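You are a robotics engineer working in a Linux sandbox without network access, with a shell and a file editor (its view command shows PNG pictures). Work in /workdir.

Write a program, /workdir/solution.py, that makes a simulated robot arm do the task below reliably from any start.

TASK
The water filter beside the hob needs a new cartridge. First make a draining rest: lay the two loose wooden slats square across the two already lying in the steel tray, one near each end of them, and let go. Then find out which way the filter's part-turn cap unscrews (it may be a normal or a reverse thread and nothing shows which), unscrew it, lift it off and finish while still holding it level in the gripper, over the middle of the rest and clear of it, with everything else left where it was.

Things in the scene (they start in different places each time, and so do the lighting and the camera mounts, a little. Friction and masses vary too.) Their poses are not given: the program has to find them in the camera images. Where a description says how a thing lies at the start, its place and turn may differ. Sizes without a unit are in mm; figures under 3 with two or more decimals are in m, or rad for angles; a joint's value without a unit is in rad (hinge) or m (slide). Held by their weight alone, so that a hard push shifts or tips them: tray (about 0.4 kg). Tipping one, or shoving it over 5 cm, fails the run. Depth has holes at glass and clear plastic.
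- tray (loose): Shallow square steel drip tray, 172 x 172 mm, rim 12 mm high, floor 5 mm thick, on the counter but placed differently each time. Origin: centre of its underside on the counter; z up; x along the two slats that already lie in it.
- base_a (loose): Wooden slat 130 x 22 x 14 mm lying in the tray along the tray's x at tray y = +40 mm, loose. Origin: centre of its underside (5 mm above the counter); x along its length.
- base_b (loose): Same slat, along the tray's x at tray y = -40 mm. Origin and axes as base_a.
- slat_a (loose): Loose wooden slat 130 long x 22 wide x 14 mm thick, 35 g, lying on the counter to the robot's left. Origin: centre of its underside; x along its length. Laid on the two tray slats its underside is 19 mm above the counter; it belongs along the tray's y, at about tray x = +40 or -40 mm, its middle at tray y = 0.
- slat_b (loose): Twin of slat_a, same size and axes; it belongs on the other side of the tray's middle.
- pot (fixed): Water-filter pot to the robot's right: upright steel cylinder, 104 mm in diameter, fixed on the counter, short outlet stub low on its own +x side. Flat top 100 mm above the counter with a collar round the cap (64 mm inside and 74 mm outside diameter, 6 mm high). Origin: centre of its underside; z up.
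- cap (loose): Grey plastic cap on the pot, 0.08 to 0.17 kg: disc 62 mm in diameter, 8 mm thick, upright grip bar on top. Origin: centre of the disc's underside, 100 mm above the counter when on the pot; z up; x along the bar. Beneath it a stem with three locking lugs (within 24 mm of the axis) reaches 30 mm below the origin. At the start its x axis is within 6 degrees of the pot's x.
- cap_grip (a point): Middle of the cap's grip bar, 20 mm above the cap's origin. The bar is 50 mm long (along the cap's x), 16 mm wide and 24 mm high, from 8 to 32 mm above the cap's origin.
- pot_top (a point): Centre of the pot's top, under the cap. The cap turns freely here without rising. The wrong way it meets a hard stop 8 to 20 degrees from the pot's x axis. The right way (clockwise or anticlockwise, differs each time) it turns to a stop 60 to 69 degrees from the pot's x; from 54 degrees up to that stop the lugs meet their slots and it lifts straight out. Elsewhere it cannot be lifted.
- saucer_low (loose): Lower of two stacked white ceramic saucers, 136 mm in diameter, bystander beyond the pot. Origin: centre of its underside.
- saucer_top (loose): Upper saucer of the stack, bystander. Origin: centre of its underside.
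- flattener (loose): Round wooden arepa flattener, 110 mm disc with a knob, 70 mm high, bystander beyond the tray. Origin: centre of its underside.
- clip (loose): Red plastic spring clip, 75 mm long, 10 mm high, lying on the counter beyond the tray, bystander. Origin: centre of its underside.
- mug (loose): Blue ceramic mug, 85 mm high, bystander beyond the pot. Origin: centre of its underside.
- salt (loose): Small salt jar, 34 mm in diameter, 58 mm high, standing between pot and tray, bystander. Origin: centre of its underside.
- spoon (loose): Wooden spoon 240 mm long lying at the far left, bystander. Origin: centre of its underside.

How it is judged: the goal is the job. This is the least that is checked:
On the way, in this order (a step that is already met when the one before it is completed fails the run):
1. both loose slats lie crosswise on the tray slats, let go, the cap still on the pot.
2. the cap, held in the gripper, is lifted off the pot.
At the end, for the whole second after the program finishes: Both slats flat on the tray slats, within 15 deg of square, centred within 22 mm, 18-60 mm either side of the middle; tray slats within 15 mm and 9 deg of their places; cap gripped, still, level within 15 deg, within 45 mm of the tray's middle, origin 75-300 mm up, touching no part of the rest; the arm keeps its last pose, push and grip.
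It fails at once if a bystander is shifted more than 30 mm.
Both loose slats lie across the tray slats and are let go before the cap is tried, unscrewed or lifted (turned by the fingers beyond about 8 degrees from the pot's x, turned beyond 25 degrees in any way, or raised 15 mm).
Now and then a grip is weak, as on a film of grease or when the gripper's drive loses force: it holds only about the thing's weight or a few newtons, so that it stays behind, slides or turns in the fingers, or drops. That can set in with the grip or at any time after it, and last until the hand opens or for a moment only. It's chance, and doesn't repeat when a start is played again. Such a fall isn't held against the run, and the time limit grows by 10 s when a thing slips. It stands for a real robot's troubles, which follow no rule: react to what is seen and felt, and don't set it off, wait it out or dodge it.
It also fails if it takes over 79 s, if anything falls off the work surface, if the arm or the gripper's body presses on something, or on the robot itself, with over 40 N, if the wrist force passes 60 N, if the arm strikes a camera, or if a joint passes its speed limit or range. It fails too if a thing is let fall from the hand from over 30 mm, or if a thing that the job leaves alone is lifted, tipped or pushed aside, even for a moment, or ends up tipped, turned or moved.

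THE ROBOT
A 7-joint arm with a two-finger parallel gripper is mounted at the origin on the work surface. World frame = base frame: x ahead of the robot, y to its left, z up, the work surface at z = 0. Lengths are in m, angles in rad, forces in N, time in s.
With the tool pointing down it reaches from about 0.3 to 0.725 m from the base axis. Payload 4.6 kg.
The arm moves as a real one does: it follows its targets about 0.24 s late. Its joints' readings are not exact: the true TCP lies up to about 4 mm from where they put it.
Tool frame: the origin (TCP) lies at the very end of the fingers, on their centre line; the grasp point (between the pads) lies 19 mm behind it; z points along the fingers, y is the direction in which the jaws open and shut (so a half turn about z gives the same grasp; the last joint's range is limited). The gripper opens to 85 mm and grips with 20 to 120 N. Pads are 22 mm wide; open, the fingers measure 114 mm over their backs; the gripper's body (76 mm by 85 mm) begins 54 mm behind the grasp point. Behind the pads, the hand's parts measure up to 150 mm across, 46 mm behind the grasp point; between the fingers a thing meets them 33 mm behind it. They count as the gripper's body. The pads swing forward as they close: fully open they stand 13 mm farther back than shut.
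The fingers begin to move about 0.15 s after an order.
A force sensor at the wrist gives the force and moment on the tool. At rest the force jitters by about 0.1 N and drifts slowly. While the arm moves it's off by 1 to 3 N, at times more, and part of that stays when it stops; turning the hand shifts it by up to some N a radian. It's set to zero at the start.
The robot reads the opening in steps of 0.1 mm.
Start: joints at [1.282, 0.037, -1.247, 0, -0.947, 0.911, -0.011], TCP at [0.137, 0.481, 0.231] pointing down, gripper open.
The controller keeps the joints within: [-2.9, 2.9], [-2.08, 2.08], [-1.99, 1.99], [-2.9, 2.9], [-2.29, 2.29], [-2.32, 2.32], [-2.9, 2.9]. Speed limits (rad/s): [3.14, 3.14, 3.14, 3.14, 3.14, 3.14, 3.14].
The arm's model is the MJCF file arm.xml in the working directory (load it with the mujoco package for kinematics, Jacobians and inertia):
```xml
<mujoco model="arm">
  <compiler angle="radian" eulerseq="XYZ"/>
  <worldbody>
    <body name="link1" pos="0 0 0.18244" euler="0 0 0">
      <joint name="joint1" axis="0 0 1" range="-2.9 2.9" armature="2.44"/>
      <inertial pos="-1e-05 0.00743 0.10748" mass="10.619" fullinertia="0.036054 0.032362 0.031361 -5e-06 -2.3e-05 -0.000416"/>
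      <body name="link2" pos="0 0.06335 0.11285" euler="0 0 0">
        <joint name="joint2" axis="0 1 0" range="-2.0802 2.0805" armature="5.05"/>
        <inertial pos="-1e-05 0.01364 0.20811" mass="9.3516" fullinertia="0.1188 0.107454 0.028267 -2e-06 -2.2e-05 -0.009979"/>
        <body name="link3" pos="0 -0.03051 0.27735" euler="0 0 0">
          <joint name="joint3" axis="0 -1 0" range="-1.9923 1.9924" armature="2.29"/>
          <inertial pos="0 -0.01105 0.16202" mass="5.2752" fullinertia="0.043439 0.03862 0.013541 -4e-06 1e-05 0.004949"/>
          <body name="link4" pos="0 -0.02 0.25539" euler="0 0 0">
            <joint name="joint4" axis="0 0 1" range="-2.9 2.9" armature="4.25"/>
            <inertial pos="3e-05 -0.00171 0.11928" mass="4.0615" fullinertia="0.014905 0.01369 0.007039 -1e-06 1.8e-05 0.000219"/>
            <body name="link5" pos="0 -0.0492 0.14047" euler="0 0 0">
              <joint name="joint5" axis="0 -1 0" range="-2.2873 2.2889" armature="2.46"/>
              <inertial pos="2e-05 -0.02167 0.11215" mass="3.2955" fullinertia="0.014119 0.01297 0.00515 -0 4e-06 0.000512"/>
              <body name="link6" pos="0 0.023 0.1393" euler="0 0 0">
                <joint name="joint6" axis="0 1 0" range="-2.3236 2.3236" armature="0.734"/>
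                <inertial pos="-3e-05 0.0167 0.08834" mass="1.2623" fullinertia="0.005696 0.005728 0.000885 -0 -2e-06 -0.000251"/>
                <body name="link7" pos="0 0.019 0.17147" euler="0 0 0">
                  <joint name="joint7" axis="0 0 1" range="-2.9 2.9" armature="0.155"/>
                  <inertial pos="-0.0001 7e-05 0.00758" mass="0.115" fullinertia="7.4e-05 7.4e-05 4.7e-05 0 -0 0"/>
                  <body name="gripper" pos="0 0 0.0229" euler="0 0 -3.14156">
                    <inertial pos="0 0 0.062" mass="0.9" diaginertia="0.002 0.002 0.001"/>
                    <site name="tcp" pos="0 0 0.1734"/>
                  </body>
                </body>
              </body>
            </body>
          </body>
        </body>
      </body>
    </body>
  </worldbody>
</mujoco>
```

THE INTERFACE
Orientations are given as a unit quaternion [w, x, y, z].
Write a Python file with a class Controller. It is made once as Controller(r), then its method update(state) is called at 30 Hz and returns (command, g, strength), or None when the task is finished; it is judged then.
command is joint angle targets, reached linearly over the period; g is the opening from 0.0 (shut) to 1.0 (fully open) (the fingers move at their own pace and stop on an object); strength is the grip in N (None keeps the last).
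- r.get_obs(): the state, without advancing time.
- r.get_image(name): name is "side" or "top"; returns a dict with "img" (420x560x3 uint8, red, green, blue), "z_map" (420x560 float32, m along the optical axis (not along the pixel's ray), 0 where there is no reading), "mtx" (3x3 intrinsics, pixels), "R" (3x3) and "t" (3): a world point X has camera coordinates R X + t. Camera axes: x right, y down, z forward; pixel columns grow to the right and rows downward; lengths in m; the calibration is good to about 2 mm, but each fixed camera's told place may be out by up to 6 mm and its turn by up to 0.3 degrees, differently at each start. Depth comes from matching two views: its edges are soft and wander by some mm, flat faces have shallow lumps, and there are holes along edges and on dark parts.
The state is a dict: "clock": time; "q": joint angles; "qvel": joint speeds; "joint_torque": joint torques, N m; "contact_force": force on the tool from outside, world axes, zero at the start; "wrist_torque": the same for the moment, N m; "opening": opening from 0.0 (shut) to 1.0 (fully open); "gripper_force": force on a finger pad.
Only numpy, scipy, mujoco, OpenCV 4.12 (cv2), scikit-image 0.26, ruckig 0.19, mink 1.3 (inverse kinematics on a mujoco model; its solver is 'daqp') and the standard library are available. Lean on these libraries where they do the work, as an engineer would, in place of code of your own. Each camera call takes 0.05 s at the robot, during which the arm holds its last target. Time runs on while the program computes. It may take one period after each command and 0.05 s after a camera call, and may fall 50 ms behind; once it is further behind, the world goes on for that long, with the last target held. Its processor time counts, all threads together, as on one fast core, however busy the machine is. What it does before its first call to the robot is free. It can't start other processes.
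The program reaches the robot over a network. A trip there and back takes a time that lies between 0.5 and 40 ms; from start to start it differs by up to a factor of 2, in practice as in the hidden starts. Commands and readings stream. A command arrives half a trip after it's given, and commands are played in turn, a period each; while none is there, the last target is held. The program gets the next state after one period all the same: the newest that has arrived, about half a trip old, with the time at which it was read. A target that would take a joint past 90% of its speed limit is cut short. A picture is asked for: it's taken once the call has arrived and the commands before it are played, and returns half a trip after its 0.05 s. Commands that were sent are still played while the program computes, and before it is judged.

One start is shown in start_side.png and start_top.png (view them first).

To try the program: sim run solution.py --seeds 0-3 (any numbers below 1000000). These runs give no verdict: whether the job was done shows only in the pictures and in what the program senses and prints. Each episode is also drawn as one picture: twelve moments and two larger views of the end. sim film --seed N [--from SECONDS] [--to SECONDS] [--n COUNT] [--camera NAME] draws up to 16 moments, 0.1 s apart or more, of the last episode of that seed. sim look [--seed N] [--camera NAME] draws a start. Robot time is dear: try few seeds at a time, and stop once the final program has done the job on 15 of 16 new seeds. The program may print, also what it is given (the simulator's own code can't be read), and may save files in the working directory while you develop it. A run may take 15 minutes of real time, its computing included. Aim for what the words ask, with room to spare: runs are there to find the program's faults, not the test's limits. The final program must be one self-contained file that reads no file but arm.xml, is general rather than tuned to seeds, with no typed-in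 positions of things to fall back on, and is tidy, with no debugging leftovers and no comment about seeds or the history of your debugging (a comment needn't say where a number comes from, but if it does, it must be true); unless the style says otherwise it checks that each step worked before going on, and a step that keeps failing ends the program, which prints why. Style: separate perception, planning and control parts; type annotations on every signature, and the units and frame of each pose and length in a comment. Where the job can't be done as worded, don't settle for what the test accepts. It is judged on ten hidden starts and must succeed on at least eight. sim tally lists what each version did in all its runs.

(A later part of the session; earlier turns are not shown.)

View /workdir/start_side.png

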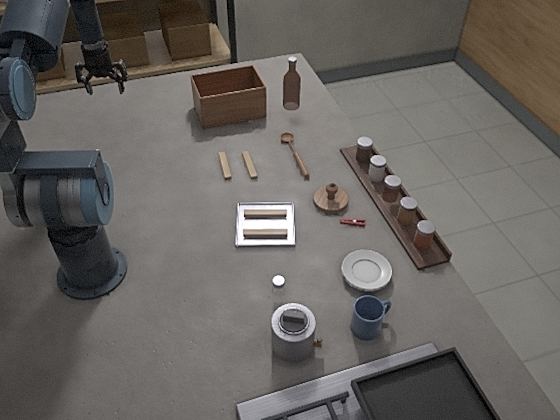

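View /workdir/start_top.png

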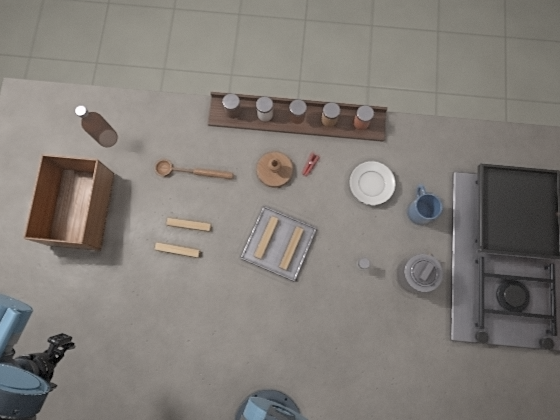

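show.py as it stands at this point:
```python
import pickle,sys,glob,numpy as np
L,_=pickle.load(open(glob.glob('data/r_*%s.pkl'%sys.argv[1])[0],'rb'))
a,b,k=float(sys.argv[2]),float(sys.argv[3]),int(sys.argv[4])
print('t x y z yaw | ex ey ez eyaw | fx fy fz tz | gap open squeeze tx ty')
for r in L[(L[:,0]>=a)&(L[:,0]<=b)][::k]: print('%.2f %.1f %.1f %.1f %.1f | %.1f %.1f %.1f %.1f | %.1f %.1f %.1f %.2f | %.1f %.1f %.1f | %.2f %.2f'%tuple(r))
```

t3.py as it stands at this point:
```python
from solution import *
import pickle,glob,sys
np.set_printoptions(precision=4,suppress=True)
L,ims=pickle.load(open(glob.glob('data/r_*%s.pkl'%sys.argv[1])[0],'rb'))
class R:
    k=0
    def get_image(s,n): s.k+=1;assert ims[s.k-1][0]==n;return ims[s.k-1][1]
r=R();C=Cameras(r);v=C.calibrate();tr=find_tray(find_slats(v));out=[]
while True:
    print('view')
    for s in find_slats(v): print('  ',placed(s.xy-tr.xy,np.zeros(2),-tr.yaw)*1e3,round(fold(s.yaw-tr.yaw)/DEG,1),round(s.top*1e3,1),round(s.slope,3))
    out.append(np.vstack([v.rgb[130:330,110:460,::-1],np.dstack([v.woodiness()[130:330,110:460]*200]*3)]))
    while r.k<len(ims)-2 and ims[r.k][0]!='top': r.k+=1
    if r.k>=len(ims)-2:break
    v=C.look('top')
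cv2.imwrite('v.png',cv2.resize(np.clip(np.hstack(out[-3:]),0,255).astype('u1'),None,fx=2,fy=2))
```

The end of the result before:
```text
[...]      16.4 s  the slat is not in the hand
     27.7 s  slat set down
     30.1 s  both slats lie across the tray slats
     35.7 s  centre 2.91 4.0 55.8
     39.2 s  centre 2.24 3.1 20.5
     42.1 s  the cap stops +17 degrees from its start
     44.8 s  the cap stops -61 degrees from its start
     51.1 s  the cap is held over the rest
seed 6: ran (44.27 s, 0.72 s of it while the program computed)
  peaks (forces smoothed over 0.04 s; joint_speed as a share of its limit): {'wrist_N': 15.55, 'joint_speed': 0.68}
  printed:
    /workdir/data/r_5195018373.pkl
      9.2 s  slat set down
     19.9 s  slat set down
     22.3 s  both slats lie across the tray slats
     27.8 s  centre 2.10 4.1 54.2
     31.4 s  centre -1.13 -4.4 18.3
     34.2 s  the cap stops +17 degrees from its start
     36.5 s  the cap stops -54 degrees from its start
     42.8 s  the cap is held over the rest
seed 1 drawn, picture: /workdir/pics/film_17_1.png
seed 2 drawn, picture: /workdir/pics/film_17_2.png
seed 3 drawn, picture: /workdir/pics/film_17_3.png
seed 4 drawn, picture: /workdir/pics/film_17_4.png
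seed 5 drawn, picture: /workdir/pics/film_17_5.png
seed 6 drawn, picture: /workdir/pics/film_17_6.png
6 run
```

```bash
cd /workdir; python show.py 0439 36 47 4; echo; python show.py 7121 4.4 5.6 2; echo; python show.py 7071 14.6 16.6 2; python show.py 8373 35.5 39 3; python t3.py 7121|head -12; python t3.py 7071|sed -n 6,20p
```

View /workdir/pics/film_17_2.png

```text
t x y z yaw | ex ey ez eyaw | fx fy fz tz | gap open squeeze tx ty
36.01 547.8 -343.2 113.0 -29.6 | 0.0 -0.1 -0.1 -0.0 | 0.3 0.2 -0.0 0.01 | 15.3 19.6 0.0 | 0.02 -0.00
36.14 547.4 -344.0 113.0 -29.6 | 0.3 0.3 -0.0 -0.0 | -4.4 -9.0 7.7 0.08 | 20.3 16.9 5.2 | -1.81 0.83
36.27 547.2 -344.2 113.0 -29.6 | 0.1 0.1 0.0 -0.1 | -0.7 1.3 -0.4 0.01 | 0.0 16.8 0.0 | 0.06 0.00
36.41 547.2 -344.2 113.0 -29.6 | 0.2 0.3 0.0 -0.0 | -0.2 0.3 -0.4 0.01 | 0.0 20.3 0.0 | 0.01 -0.01
36.54 547.2 -344.3 113.0 -29.6 | 0.1 -0.0 0.1 -0.0 | -0.2 -1.0 3.5 0.01 | 0.0 15.3 22.9 | -0.15 -0.05
36.67 547.2 -344.3 113.0 -29.6 | 0.1 -0.0 0.1 0.0 | -0.4 -1.0 1.9 -0.01 | 0.0 15.3 22.8 | -0.16 0.01
36.81 547.2 -344.3 113.0 -29.6 | 0.1 0.0 0.1 0.0 | -0.2 -0.2 0.0 -0.01 | 0.0 15.8 4.5 | -0.08 0.01
36.94 547.2 -344.3 113.0 -29.6 | 0.1 0.0 0.1 0.0 | -0.0 -0.4 0.2 0.01 | 0.0 15.8 4.4 | -0.08 0.00
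37.08 547.2 -344.3 113.0 -29.6 | 0.1 0.0 0.0 0.0 | -0.1 -0.2 0.2 -0.01 | 0.0 15.8 4.4 | -0.05 0.00
37.21 547.2 -344.3 113.0 -28.1 | 0.1 0.0 -0.0 -1.5 | -0.1 -0.1 0.2 -0.00 | 0.0 15.8 4.4 | -0.03 -0.01
37.34 547.2 -344.3 113.0 -26.1 | 0.1 0.0 -0.0 -3.2 | 0.3 0.5 0.2 -0.01 | 0.0 15.8 4.3 | -0.03 -0.06
37.48 547.2 -344.3 113.0 -24.1 | 0.1 0.0 -0.0 -4.0 | 0.3 -0.2 -0.0 -0.01 | 0.0 15.8 4.2 | -0.05 -0.04
37.61 547.2 -344.3 113.0 -22.1 | -0.0 0.0 -0.1 -4.3 | 0.3 -0.5 0.2 -0.01 | 0.0 15.8 4.0 | -0.12 -0.01
37.74 547.2 -344.3 113.0 -20.1 | -0.0 0.0 -0.1 -4.4 | 0.1 -0.7 -0.4 -0.01 | 0.0 15.8 4.1 | -0.17 0.02
37.88 547.2 -344.3 113.0 -18.1 | -0.1 -0.0 -0.1 -4.5 | -0.7 -1.6 1.0 -0.03 | 0.0 15.8 4.0 | -0.25 0.09
38.01 547.2 -344.3 113.0 -16.1 | -0.1 -0.0 -0.1 -4.5 | -0.3 -1.9 1.0 -0.03 | 0.0 15.8 4.0 | -0.35 0.10
38.14 547.2 -344.3 113.0 -14.1 | -0.1 -0.0 -0.1 -4.5 | -0.6 -2.2 -0.0 -0.05 | 0.0 15.8 4.1 | -0.48 0.17
38.27 547.2 -344.3 113.0 -12.1 | -0.1 -0.0 -0.1 -4.5 | -1.6 -3.3 0.0 -0.02 | 0.0 15.8 4.4 | -0.56 0.20
38.41 547.2 -344.3 113.0 -10.1 | -0.1 -0.0 -0.0 -4.5 | -1.1 -3.5 0.2 -0.04 | 0.0 15.8 4.5 | -0.68 0.21
38.54 547.2 -344.3 113.0 -8.1 | -0.1 -0.0 -0.0 -4.5 | -0.9 -2.9 -0.1 -0.04 | 0.0 15.8 4.6 | -0.75 0.21
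38.67 547.2 -344.3 113.0 -6.1 | -0.1 0.0 -0.0 -4.5 | -1.2 -3.6 0.1 -0.04 | 0.0 15.8 4.7 | -0.75 0.21
38.81 547.2 -344.3 113.0 -4.1 | -0.1 0.0 -0.0 -4.5 | -0.1 -2.4 -0.7 -0.03 | 0.0 15.8 4.3 | -0.57 0.13
38.94 547.2 -344.3 113.0 -2.1 | -0.1 0.0 -0.0 -4.5 | -0.2 -3.5 0.3 -0.03 | 0.0 15.8 4.4 | -0.64 0.13
39.08 547.2 -344.3 113.0 -0.1 | -0.1 0.0 -0.0 -4.5 | -0.5 -3.5 0.0 -0.03 | 0.0 15.8 4.5 | -0.71 0.10
39.21 547.2 -344.3 113.0 1.9 | -0.0 0.0 -0.0 -4.5 | -0.6 -3.4 0.2 -0.04 | 0.0 15.8 4.5 | -0.71 0.10
39.34 547.2 -344.4 113.0 3.9 | -0.0 0.0 -0.0 -4.5 | 0.1 -3.9 0.1 -0.03 | 0.0 15.8 4.6 | -0.70 0.06
39.48 547.2 -344.4 113.0 5.9 | -0.0 0.0 -0.0 -4.5 | 0.2 -3.7 -0.1 -0.03 | 0.0 15.8 4.6 | -0.73 0.03
39.61 547.2 -344.4 113.0 7.9 | 0.0 0.0 -0.0 -4.5 | -0.1 -3.7 -0.2 -0.03 | 0.0 15.8 4.7 | -0.75 0.01
39.74 547.2 -344.4 113.0 9.9 | 0.0 0.1 0.0 -4.5 | 0.3 -3.7 -0.0 -0.03 | 0.0 15.8 4.7 | -0.78 -0.02
39.88 547.2 -344.4 113.0 11.9 | 0.0 0.1 0.0 -4.5 | 0.8 -3.6 -0.1 -0.04 | 0.0 15.8 4.5 | -0.78 -0.06
40.01 547.2 -344.4 113.0 14.6 | 0.0 0.1 0.0 -5.1 | 0.2 -4.1 0.4 -0.04 | 0.0 15.9 4.4 | -0.80 -0.09
40.14 547.2 -344.5 113.0 19.2 | 0.0 0.1 0.0 -7.8 | 1.2 -4.7 -0.0 -0.03 | 0.0 15.9 4.4 | -0.82 -0.13
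40.27 547.2 -344.5 113.0 21.9 | 0.0 0.1 0.0 -7.4 | 0.8 -3.7 -0.4 -0.03 | 0.0 15.9 4.4 | -0.83 -0.17
40.41 547.2 -344.5 113.0 23.9 | 0.0 0.1 0.0 -5.8 | 1.5 -3.8 -0.1 -0.03 | 0.0 15.9 4.3 | -0.77 -0.19
40.54 547.2 -344.5 113.0 25.9 | 0.0 0.2 -0.0 -4.9 | 1.2 -3.0 -0.1 -0.02 | 0.0 15.9 3.7 | -0.63 -0.22
40.67 547.2 -344.5 113.0 27.9 | 0.0 0.2 -0.0 -4.6 | 1.5 -2.7 -0.0 -0.03 | 0.0 15.9 3.7 | -0.60 -0.21
40.81 547.2 -344.5 113.0 29.9 | -0.0 0.2 -0.0 -4.5 | 1.3 -2.5 0.2 -0.03 | 0.0 15.8 4.3 | -0.62 -0.25
40.94 547.2 -344.5 113.0 31.9 | -0.0 0.2 -0.0 -4.5 | 2.1 -2.1 -0.1 -0.04 | 0.0 15.8 5.5 | -0.50 -0.30
41.08 547.2 -344.5 113.0 33.9 | 0.1 0.1 0.0 -4.5 | 2.1 -2.4 0.1 -0.06 | 0.0 15.9 4.9 | -0.46 -0.32
41.21 547.3 -344.6 113.0 35.9 | 0.0 0.1 0.0 -4.5 | 1.9 -2.6 1.1 -0.05 | 0.0 16.2 4.3 | -0.51 -0.33
41.34 547.3 -344.6 113.0 37.9 | -0.0 0.1 -0.0 -4.5 | 2.3 -2.3 0.4 -0.07 | 0.0 16.4 4.4 | -0.52 -0.37
41.48 547.3 -344.6 113.0 39.9 | 0.0 0.0 0.0 -4.5 | 2.3 -1.9 -0.1 -0.07 | 0.0 16.6 4.4 | -0.51 -0.35
41.61 547.3 -344.6 113.0 41.9 | -0.0 0.0 0.0 -4.5 | 2.2 -2.2 0.3 -0.08 | 0.0 16.9 4.5 | -0.52 -0.36
41.74 547.3 -344.6 113.0 43.9 | -0.0 0.1 -0.0 -4.5 | 1.6 -1.7 0.0 -0.09 | 0.0 17.7 4.3 | -0.47 -0.33
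41.88 547.3 -344.6 113.0 45.9 | -0.1 0.1 -0.1 -4.5 | 1.6 -2.0 -0.1 -0.09 | 0.0 18.4 4.4 | -0.45 -0.31
42.01 547.3 -344.6 113.0 33.4 | -0.1 0.1 -0.0 10.0 | 1.6 -1.6 0.5 -0.10 | 38.0 19.1 4.4 | -0.40 -0.28
42.14 547.3 -344.6 113.0 33.4 | -0.0 0.1 -0.0 11.7 | 1.4 -1.8 0.4 -0.10 | 38.0 19.7 4.2 | -0.37 -0.26
42.27 547.3 -344.6 113.0 33.4 | -0.2 0.2 -0.1 6.8 | 0.8 -0.5 0.8 0.01 | 38.0 30.5 0.0 | -0.00 -0.00
42.41 547.3 -344.6 113.0 33.4 | -0.2 0.2 -0.1 2.7 | 0.8 -0.2 0.1 0.01 | 38.0 38.0 0.0 | 0.00 -0.00
42.54 547.3 -344.6 113.0 33.4 | -0.2 0.2 -0.1 1.0 | 0.5 0.1 0.2 0.01 | 38.0 38.0 0.0 | 0.01 -0.01
42.67 547.3 -344.6 113.0 33.4 | -0.2 0.2 -0.1 0.3 | -0.1 -0.2 0.1 -0.00 | 0.0 38.0 0.0 | 0.00 -0.01
42.81 547.3 -344.6 113.0 33.4 | -0.2 0.2 -0.1 0.1 | -0.2 0.2 -0.1 0.01 | 0.0 38.0 0.0 | 0.01 -0.02
42.94 547.3 -344.6 113.0 33.4 | -0.2 0.2 -0.1 0.0 | -0.1 0.1 -0.2 -0.00 | 0.0 27.3 0.0 | -0.01 -0.01
43.08 547.3 -344.6 113.0 33.4 | 0.5 -0.4 0.3 -0.0 | 0.8 -2.4 -0.5 -0.05 | 0.0 15.6 19.4 | -0.57 -0.30
43.21 547.3 -344.6 113.0 33.4 | 0.6 -0.4 0.3 -0.0 | 2.9 -4.4 0.3 -0.09 | 0.0 15.5 22.6 | -1.02 -0.67
43.34 547.3 -344.6 113.0 33.4 | 0.5 -0.4 0.3 -0.0 | 2.6 -4.0 -0.4 -0.08 | 0.0 15.5 22.5 | -0.95 -0.66
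43.48 547.3 -344.7 113.0 33.4 | 0.5 -0.4 0.3 -0.0 | 2.7 -4.3 -0.4 -0.08 | 0.0 15.5 22.5 | -0.97 -0.68
43.61 547.3 -344.7 113.0 34.4 | 0.5 -0.4 0.3 -1.0 | 2.7 -4.2 -0.3 -0.09 | 0.0 15.5 22.5 | -0.97 -0.67
43.74 547.4 -344.7 113.0 36.4 | 0.5 -0.3 0.3 -3.0 | 2.8 -4.2 -0.4 -0.11 | 0.0 15.5 22.5 | -0.97 -0.71
43.88 547.4 -344.7 113.0 38.4 | 0.5 -0.3 0.3 -4.0 | 5.1 -5.8 1.8 -0.14 | 0.0 15.5 23.6 | -1.28 -1.07
44.01 547.4 -344.8 113.0 40.4 | 0.5 -0.4 0.5 -4.4 | 5.4 -7.1 1.2 -0.19 | 0.0 15.5 25.0 | -1.46 -1.20
44.14 547.5 -344.8 113.0 31.9 | 0.5 -0.6 0.5 5.9 | 5.3 -8.1 0.5 -0.30 | 0.0 15.5 27.3 | -1.77 -1.14
44.27 547.5 -344.9 113.0 31.9 | 0.5 -0.7 0.5 5.3 | 4.4 -6.1 1.2 -0.11 | 0.0 15.5 24.9 | -1.47 -0.99
44.41 547.5 -344.9 113.0 31.9 | 0.4 -0.6 0.3 2.3 | 1.2 -3.1 -0.3 -0.07 | 0.0 15.5 21.1 | -0.83 -0.48
44.54 547.5 -344.9 113.0 31.9 | 0.3 -0.5 0.1 0.8 | 1.6 -3.3 0.6 -0.06 | 0.0 15.5 20.5 | -0.77 -0.50
44.67 547.5 -344.9 113.1 31.9 | 0.1 -0.4 -0.1 0.3 | 1.9 -2.7 0.7 -0.05 | 0.0 15.5 20.4 | -0.73 -0.48
44.81 547.5 -345.0 113.7 31.9 | 0.1 -0.4 -0.6 0.1 | 2.1 -2.8 0.6 -0.05 | 0.0 15.5 20.4 | -0.75 -0.53
44.94 547.5 -345.0 114.2 31.9 | -0.0 -0.3 -1.1 0.0 | 2.3 -3.1 -1.2 -0.07 | 0.0 15.5 21.9 | -0.77 -0.61
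45.08 547.6 -345.0 114.7 31.9 | -0.1 -0.2 -1.3 -0.0 | 2.2 -3.1 -1.5 -0.07 | 0.0 15.5 22.2 | -0.84 -0.58
45.21 547.6 -345.0 115.3 31.9 | -0.2 -0.2 -1.4 -0.0 | 2.0 -3.1 -1.5 -0.07 | 0.0 15.3 22.1 | -0.82 -0.54
45.34 547.6 -345.0 115.8 31.9 | -0.2 -0.1 -1.5 -0.0 | 1.9 -3.0 -1.4 -0.06 | 0.0 15.3 22.1 | -0.79 -0.53
45.48 547.6 -345.0 116.3 31.9 | -0.2 -0.0 -1.6 -0.0 | 1.7 -2.9 -1.8 -0.06 | 0.0 15.3 22.1 | -0.79 -0.52
45.61 547.6 -345.0 116.9 31.9 | -0.2 0.0 -1.6 -0.0 | 1.9 -3.2 -1.7 -0.06 | 0.0 15.3 22.1 | -0.75 -0.49
45.74 547.6 -345.0 117.4 31.9 | -0.2 0.1 -1.4 -0.0 | 1.8 -2.9 -1.9 -0.05 | 0.0 15.3 22.1 | -0.67 -0.44
45.88 547.6 -345.0 120.7 31.9 | -0.2 0.1 -4.1 0.0 | 1.4 -2.4 -1.6 -0.04 | 0.0 15.3 22.1 | -0.61 -0.39
46.01 547.6 -345.1 124.1 31.9 | -0.2 0.1 -6.3 0.0 | 1.4 -2.3 -1.9 -0.04 | 0.0 15.3 22.1 | -0.54 -0.35
46.14 547.6 -345.1 127.4 31.9 | -0.2 0.1 -7.1 0.0 | 0.8 -1.5 -1.6 -0.03 | 0.0 15.2 22.1 | -0.35 -0.25
46.27 547.6 -345.1 130.7 31.9 | -0.2 0.2 -7.4 0.0 | 0.1 -0.5 -1.9 -0.00 | 0.0 15.2 22.1 | -0.17 -0.11
46.41 547.6 -345.1 134.1 31.9 | -0.2 0.2 -7.5 0.0 | -0.6 0.5 -1.3 0.00 | 0.0 14.9 22.1 | -0.05 -0.05
46.54 547.6 -345.1 137.4 31.9 | -0.1 0.1 -7.5 0.0 | 1.5 -5.1 8.1 -0.00 | 0.0 13.3 10.1 | -1.29 -0.66
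46.67 547.6 -345.1 140.6 31.9 | -0.0 0.2 -7.2 0.0 | -0.4 0.3 -0.6 0.01 | 38.0 0.0 0.0 | 0.01 -0.00
46.81 547.6 -345.1 158.0 31.9 | -0.0 0.2 -21.9 0.0 | -0.6 0.0 -0.3 0.01 | 38.0 5.9 0.0 | 0.00 -0.01
46.94 547.6 -345.1 179.1 31.9 | -0.2 0.3 -37.0 0.0 | 0.8 -0.5 -1.3 0.00 | 38.0 25.6 0.0 | 0.02 0.00

t x y z yaw | ex ey ez eyaw | fx fy fz tz | gap open squeeze tx ty
4.42 588.2 241.3 5.0 90.9 | -0.0 0.0 0.6 -0.0 | -0.5 -0.1 -0.0 0.00 | 0.0 48.0 0.0 | 0.00 -0.02
4.49 588.2 241.3 5.0 90.9 | -0.0 0.0 0.4 -0.0 | -0.6 0.1 -0.3 0.00 | 0.0 48.0 0.0 | -0.00 -0.01
4.56 588.2 241.3 5.0 90.9 | 0.0 0.0 0.2 -0.0 | -0.7 0.1 -0.3 -0.01 | 0.0 48.0 0.0 | -0.00 -0.01
4.62 588.2 241.3 5.0 90.9 | 0.0 0.0 0.2 -0.0 | -0.7 -0.0 -0.4 0.01 | 0.0 45.5 0.0 | -0.01 -0.02
4.69 588.2 241.3 5.0 90.9 | 0.0 0.0 0.1 -0.0 | -0.5 0.0 -0.3 0.00 | 0.0 36.1 0.0 | -0.00 -0.01
4.76 588.2 241.3 5.0 90.9 | 0.0 0.0 0.1 -0.0 | -0.4 0.0 -0.1 -0.01 | 0.0 26.1 0.0 | 0.01 -0.01
4.83 588.2 241.3 5.0 90.9 | 0.1 0.0 0.1 -0.0 | -2.4 -1.3 11.1 -0.01 | 0.0 21.1 21.4 | -0.23 0.37
4.89 588.2 241.3 5.0 90.9 | 0.1 0.0 0.1 -0.0 | -3.2 -1.0 11.4 -0.01 | 0.0 21.1 21.4 | -0.20 0.48
4.96 588.2 241.3 6.3 90.9 | 0.1 0.0 -1.2 -0.0 | -3.0 -0.9 11.6 -0.01 | 0.0 21.1 21.4 | -0.20 0.47
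5.03 588.2 241.3 11.1 90.9 | 0.0 0.0 -6.1 -0.0 | -0.8 0.1 0.7 -0.00 | 0.0 21.1 20.6 | 0.01 0.01
5.09 588.2 241.3 19.5 90.9 | 0.0 0.0 -14.5 -0.0 | -0.8 0.2 -0.6 0.00 | 0.0 21.8 3.5 | 0.00 -0.01
5.16 588.2 241.3 29.5 90.9 | 0.1 0.0 -24.3 -0.0 | -0.4 0.3 -0.9 -0.00 | 0.0 21.8 1.6 | 0.00 -0.03
5.22 588.2 241.3 39.5 90.9 | -0.2 -0.1 -32.1 -0.0 | -0.0 -0.0 -1.6 0.00 | 0.0 21.8 1.3 | 0.00 -0.02
5.29 588.2 241.3 48.8 90.9 | -0.4 -0.1 -36.4 -0.0 | -0.7 0.3 -0.2 0.01 | 0.0 21.7 0.0 | 0.02 -0.00
5.36 588.2 241.3 48.8 90.9 | -0.2 -0.1 -29.1 -0.0 | -1.7 0.7 -0.9 -0.00 | 38.0 12.5 0.0 | 0.02 -0.00
5.42 588.2 241.3 48.8 90.9 | 0.1 0.1 -20.6 -0.0 | -1.3 -0.2 -0.7 0.01 | 38.0 1.8 0.0 | 0.00 -0.01
5.49 588.2 241.3 48.8 90.9 | 0.5 0.2 -12.8 -0.0 | -0.2 -0.2 -0.4 -0.00 | 38.0 0.0 0.0 | 0.01 -0.03
5.56 588.2 241.3 48.8 90.9 | 0.6 0.3 -7.4 -0.0 | -0.3 0.4 0.1 -0.00 | 38.0 7.1 0.0 | 0.02 -0.00

t x y z yaw | ex ey ez eyaw | fx fy fz tz | gap open squeeze tx ty
14.60 646.8 240.1 21.0 86.8 | -0.3 -0.1 5.7 0.0 | 0.0 -0.4 -0.1 0.00 | 48.0 48.0 0.0 | -0.01 -0.02
14.67 646.8 240.1 21.0 86.8 | -0.2 -0.1 3.3 0.0 | -0.1 -0.0 0.2 0.01 | 48.0 48.0 0.0 | 0.00 -0.00
14.73 646.8 240.1 21.0 86.8 | -0.0 -0.1 2.0 0.0 | 0.0 0.2 0.5 0.01 | 48.0 48.0 0.0 | -0.03 0.01
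14.80 646.8 240.1 21.0 86.8 | 0.0 -0.1 1.3 0.0 | -0.2 -0.5 0.4 0.02 | 48.0 48.0 0.0 | -0.03 0.02
14.87 646.8 240.1 21.0 86.8 | 0.1 -0.1 0.8 0.0 | -0.1 -0.2 0.8 0.01 | 48.0 48.0 0.0 | -0.01 0.03
14.93 646.8 240.1 20.6 86.8 | 0.1 -0.1 0.9 0.0 | -0.1 0.1 0.0 -0.00 | 48.0 48.0 0.0 | -0.02 0.02
15.00 646.8 240.1 18.8 86.8 | 0.1 -0.1 2.5 0.0 | 0.1 0.2 0.2 0.01 | 48.0 48.0 0.0 | -0.03 0.03
15.07 646.8 240.1 16.8 86.8 | 0.1 -0.1 4.4 0.0 | -0.3 0.2 0.1 0.00 | 48.0 48.0 0.0 | -0.02 0.02
15.13 646.8 240.1 14.8 86.8 | 0.1 -0.1 6.1 0.0 | -0.1 0.2 0.3 -0.01 | 48.0 48.0 0.0 | -0.02 0.04
15.20 646.8 240.1 12.8 86.8 | 0.1 -0.1 7.4 0.0 | -0.7 0.3 0.0 -0.01 | 48.0 48.0 0.0 | -0.01 0.04
15.27 646.8 240.1 10.8 86.8 | 0.1 -0.1 8.1 0.0 | -0.4 0.4 -0.3 -0.00 | 48.0 48.0 0.0 | -0.01 0.01
15.33 646.8 240.1 8.8 86.8 | 0.1 -0.1 8.6 0.0 | 0.4 0.4 -1.0 0.00 | 48.0 48.0 0.0 | -0.01 -0.01
15.40 646.8 240.1 6.8 86.8 | 0.0 -0.1 8.8 0.0 | 0.4 -0.0 -0.7 0.01 | 48.0 48.0 0.0 | -0.01 -0.01
15.47 646.8 240.1 5.2 86.8 | 0.0 -0.1 8.5 0.0 | -0.4 0.6 -0.4 -0.00 | 48.0 48.0 0.0 | -0.01 0.01
15.53 646.8 240.1 5.0 86.8 | -0.0 -0.0 6.8 0.0 | -0.3 0.7 -0.5 0.00 | 48.0 48.0 0.0 | -0.03 -0.00
15.60 646.8 240.1 5.0 86.8 | -0.0 -0.0 4.9 0.0 | 0.1 0.7 -0.9 -0.01 | 48.0 48.0 0.0 | -0.00 -0.01
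15.67 646.8 240.1 5.0 86.8 | -0.0 -0.0 3.1 0.0 | 0.3 -0.4 -0.5 0.01 | 48.0 48.0 0.0 | -0.02 0.01
15.73 646.8 240.1 5.0 86.8 | -0.1 -0.0 1.9 -0.0 | 0.1 0.2 -0.7 -0.00 | 48.0 48.0 0.0 | -0.03 0.01
15.80 646.8 240.1 5.0 86.8 | -0.1 -0.0 1.1 -0.0 | 0.3 0.1 -0.6 -0.01 | 48.0 48.0 0.0 | -0.00 0.00
15.87 646.8 240.1 5.0 86.8 | -0.0 -0.0 0.6 -0.0 | 0.3 0.1 -0.2 -0.01 | 0.0 48.0 0.0 | -0.01 0.01
15.93 646.8 240.1 5.0 86.8 | 0.0 -0.0 0.4 -0.0 | -0.2 0.4 -0.2 -0.02 | 0.0 48.0 0.0 | -0.01 0.01
16.00 646.8 240.1 5.0 86.8 | 0.0 -0.0 0.3 -0.0 | -0.1 0.2 -0.2 -0.00 | 0.0 48.0 0.0 | -0.02 0.01
16.07 646.8 240.1 5.0 86.8 | 0.0 0.0 0.2 -0.0 | -0.1 0.3 -0.2 -0.01 | 0.0 47.4 0.0 | -0.01 0.02
16.13 646.8 240.1 5.0 86.8 | 0.0 0.0 0.1 -0.0 | 0.1 0.3 -0.4 -0.01 | 0.0 38.4 0.0 | -0.02 0.01
16.20 646.8 240.1 5.0 86.8 | 0.0 -0.0 0.1 -0.0 | -0.0 0.3 -0.5 -0.00 | 0.0 28.6 0.0 | -0.02 0.00
16.27 646.8 240.1 5.0 86.8 | 0.0 -0.0 0.1 0.0 | 0.6 0.0 3.0 0.04 | 0.0 18.7 5.4 | -0.03 -0.05
16.33 646.8 240.1 5.0 86.8 | 0.1 0.0 0.1 0.0 | -2.2 -0.9 9.8 0.03 | 0.0 18.0 22.0 | -0.24 0.44
16.40 646.8 240.1 5.0 86.8 | 0.1 0.0 0.1 0.0 | -2.2 -0.9 9.8 0.03 | 38.0 18.0 22.0 | -0.24 0.44
16.47 646.8 240.1 5.0 86.8 | 0.1 0.0 0.1 0.0 | -2.2 -0.9 9.9 0.04 | 38.0 18.0 22.0 | -0.24 0.44
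16.53 646.8 240.1 5.0 86.8 | 0.1 0.0 0.1 0.0 | -2.1 -0.9 9.9 0.03 | 38.0 18.0 22.0 | -0.24 0.45
16.60 646.8 240.1 5.0 86.8 | 0.1 0.0 0.1 0.0 | 0.9 0.4 0.9 0.00 | 38.0 18.6 9.7 | -0.01 -0.05
t x y z yaw | ex ey ez eyaw | fx fy fz tz | gap open squeeze tx ty
35.52 531.4 -339.0 113.0 -41.2 | -0.2 -0.4 0.2 10.6 | 0.3 -0.4 6.2 0.04 | 0.0 14.9 43.4 | 0.09 0.03
35.62 531.4 -339.0 113.0 -44.7 | -0.2 -0.4 0.2 10.6 | 0.3 -0.3 6.6 0.04 | 0.0 14.9 43.4 | 0.07 0.04
35.72 531.4 -339.0 113.0 -48.2 | -0.2 -0.4 0.2 10.6 | -0.0 -0.4 6.6 0.04 | 0.0 14.9 43.4 | 0.07 0.04
35.82 531.4 -339.0 113.0 -51.7 | -0.2 -0.4 0.2 10.6 | -0.2 -0.6 6.2 0.05 | 0.0 14.9 43.4 | 0.08 0.05
35.92 531.4 -339.0 113.0 -55.2 | -0.2 -0.4 0.2 10.6 | 0.2 -1.1 6.9 0.05 | 0.0 14.9 43.4 | 0.08 0.06
36.02 531.4 -339.0 113.0 -58.7 | -0.2 -0.4 0.2 10.6 | 0.1 -0.3 7.3 0.05 | 0.0 14.9 43.4 | 0.07 0.08
36.12 531.4 -339.0 113.0 -60.2 | -0.2 -0.4 0.2 8.6 | -0.8 -0.5 7.8 0.05 | 0.0 14.9 43.4 | 0.08 0.08
36.22 531.4 -339.0 113.0 -61.7 | -0.2 -0.4 0.2 6.7 | -0.4 -0.8 8.2 0.04 | 0.0 14.9 43.4 | 0.07 0.11
36.32 531.4 -339.0 113.0 -63.2 | -0.3 -0.4 0.2 5.6 | -1.1 -0.9 6.9 0.05 | 0.0 14.9 43.4 | 0.07 0.11
36.42 531.4 -339.0 113.0 -64.7 | -0.2 -0.4 0.2 5.0 | -0.4 -0.7 6.9 0.06 | 0.0 14.9 43.4 | 0.07 0.10
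36.52 531.4 -339.0 113.0 -66.2 | -0.1 -0.3 0.2 4.8 | 6.0 0.3 9.1 0.22 | 0.0 14.9 43.7 | 0.31 -1.16
36.62 531.5 -339.0 113.0 -56.9 | 0.1 -0.1 0.3 -6.1 | 8.0 0.9 8.5 0.27 | 0.0 14.9 43.7 | 0.40 -1.70
36.72 531.5 -339.0 113.0 -56.9 | 0.2 0.1 0.3 -6.4 | 7.0 2.1 7.3 0.11 | 0.0 14.9 43.4 | 0.55 -1.52
36.82 531.5 -339.0 113.0 -56.9 | 0.1 0.1 0.2 -3.7 | -0.4 -0.6 6.6 -0.01 | 0.0 14.9 43.4 | 0.13 0.08
36.92 531.5 -339.0 113.0 -56.9 | 0.1 0.1 0.2 -1.8 | -0.6 -0.2 6.9 -0.00 | 0.0 14.9 43.4 | 0.10 0.08
37.02 531.5 -339.0 113.0 -56.9 | 0.1 0.1 0.2 -0.9 | 0.2 -0.9 8.0 -0.01 | 0.0 14.9 43.5 | 0.07 0.04
37.12 531.5 -339.0 113.0 -56.9 | 0.1 0.1 0.2 -0.4 | -0.1 -1.1 7.7 -0.01 | 0.0 14.9 43.5 | 0.07 0.05
37.22 531.5 -339.0 113.4 -56.9 | 0.1 0.1 -0.2 -0.2 | -0.2 -0.7 7.6 -0.00 | 0.0 14.9 43.5 | 0.07 0.06
37.32 531.5 -339.0 113.8 -56.9 | 0.1 0.1 -0.6 -0.1 | 0.1 -1.0 7.4 0.01 | 0.0 14.9 43.5 | 0.04 -0.01
37.42 531.5 -339.0 114.2 -56.9 | 0.0 0.1 -1.0 -0.0 | 0.8 -1.4 5.9 0.02 | 0.0 14.9 43.3 | -0.06 -0.15
37.52 531.5 -339.0 114.6 -56.9 | -0.1 0.2 -1.4 -0.0 | 0.2 -1.3 2.7 0.02 | 0.0 14.9 42.8 | -0.05 -0.08
37.62 531.5 -339.0 115.0 -56.9 | -0.3 0.3 -1.7 -0.0 | -0.2 -0.7 -1.0 0.02 | 0.0 14.9 42.4 | -0.02 -0.02
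37.72 531.5 -339.0 115.4 -56.9 | -0.4 0.2 -1.8 -0.0 | -0.4 -0.9 -1.4 0.03 | 0.0 14.9 42.3 | -0.05 0.01
37.82 531.5 -339.0 115.8 -56.9 | -0.4 0.0 -1.7 -0.0 | -0.1 -0.9 -1.5 0.03 | 0.0 14.9 42.3 | -0.04 -0.01
37.92 531.5 -339.0 116.2 -56.9 | -0.3 -0.1 -1.7 -0.0 | -0.2 -0.8 -1.5 0.02 | 0.0 14.9 42.3 | -0.03 0.01
38.02 531.5 -339.0 116.6 -56.9 | -0.3 0.0 -1.7 0.0 | -0.3 -0.6 -1.2 0.04 | 0.0 14.9 42.3 | -0.05 -0.00
38.12 531.5 -339.0 117.0 -56.9 | -0.2 0.1 -1.7 0.0 | -0.4 -0.4 -1.2 0.03 | 0.0 14.9 42.3 | -0.03 -0.01
38.22 531.5 -339.0 117.4 -56.9 | -0.1 0.0 -1.5 0.0 | -0.2 -0.5 -1.4 0.03 | 0.0 14.9 42.3 | -0.04 -0.02
38.32 531.5 -339.0 119.9 -56.9 | -0.1 0.0 -3.5 0.0 | 0.1 -0.8 -1.3 0.04 | 0.0 14.9 42.3 | -0.03 -0.01
38.42 531.5 -339.0 122.4 -56.9 | -0.0 0.0 -5.4 0.0 | -0.1 -0.9 -1.2 0.02 | 0.0 14.9 42.3 | -0.04 -0.00
38.52 531.5 -339.0 124.9 -56.9 | -0.1 0.0 -6.5 0.0 | -0.6 -0.5 -1.3 0.01 | 0.0 14.9 42.3 | -0.02 0.01
38.62 531.5 -339.0 127.4 -56.9 | -0.0 0.0 -7.0 0.0 | -0.4 -0.9 -1.1 0.03 | 0.0 14.9 42.3 | -0.04 0.01
38.72 531.5 -339.0 129.9 -56.9 | 0.0 0.0 -7.2 0.0 | 0.4 -0.6 -0.8 0.03 | 0.0 14.9 42.3 | -0.03 -0.00
38.82 531.5 -339.0 132.4 -56.9 | 0.0 -0.0 -7.3 0.0 | -0.3 -0.8 -1.1 0.03 | 0.0 14.9 42.3 | -0.04 -0.00
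38.92 531.5 -339.0 134.9 -56.9 | 0.0 -0.0 -7.4 0.0 | 0.6 -0.5 -1.5 0.02 | 0.0 14.9 42.3 | -0.03 0.00
view
   [  0.0061 -39.8355] -0.1 17.9 -0.016
   [-0.0061 39.8355] 0.1 18.2 0.018
   [165.1334 211.6365] 81.8 13.3 0.006
   [-35.818  302.7621] -84.8 13.2 -0.007
view
   [  0.2402 -39.8503] -0.1 17.8 0.015
   [-0.0597 39.8523] 0.2 18.3 0.004
   [165.0309 211.7795] 81.9 12.9 0.053
   [-35.8397 302.9148] -84.7 13.2 0.007
view
   [-0.4767 40.3005] 0.9 20.1 0.072
view
   [39.5726  0.4922] 89.5 31.9 0.006
   [-0.5563 39.7334] -0.2 19.8 0.028
   [-181.8575  229.0461] -87.9 13.2 -0.009
   [ -0.1098 -40.1337] -0.3 20.6 0.054
   [144.2149 160.7096] 84.7 16.9 -0.028
view
   [39.6369  0.5148] 89.4 31.6 0.013
   [-0.5311 39.6684] -0.0 19.8 -0.01
   [-181.8467  228.9359] -87.9 12.7 -0.008
   [  0.0859 -40.1393] -0.4 19.5 0.056
view
   [39.5761  0.4455] 89.5 32.5 0.025
   [-40.5187  -0.1895] 89.8 32.5 -0.03
   [-1.0053 39.447 ] 0.2 22.1 -0.073
```

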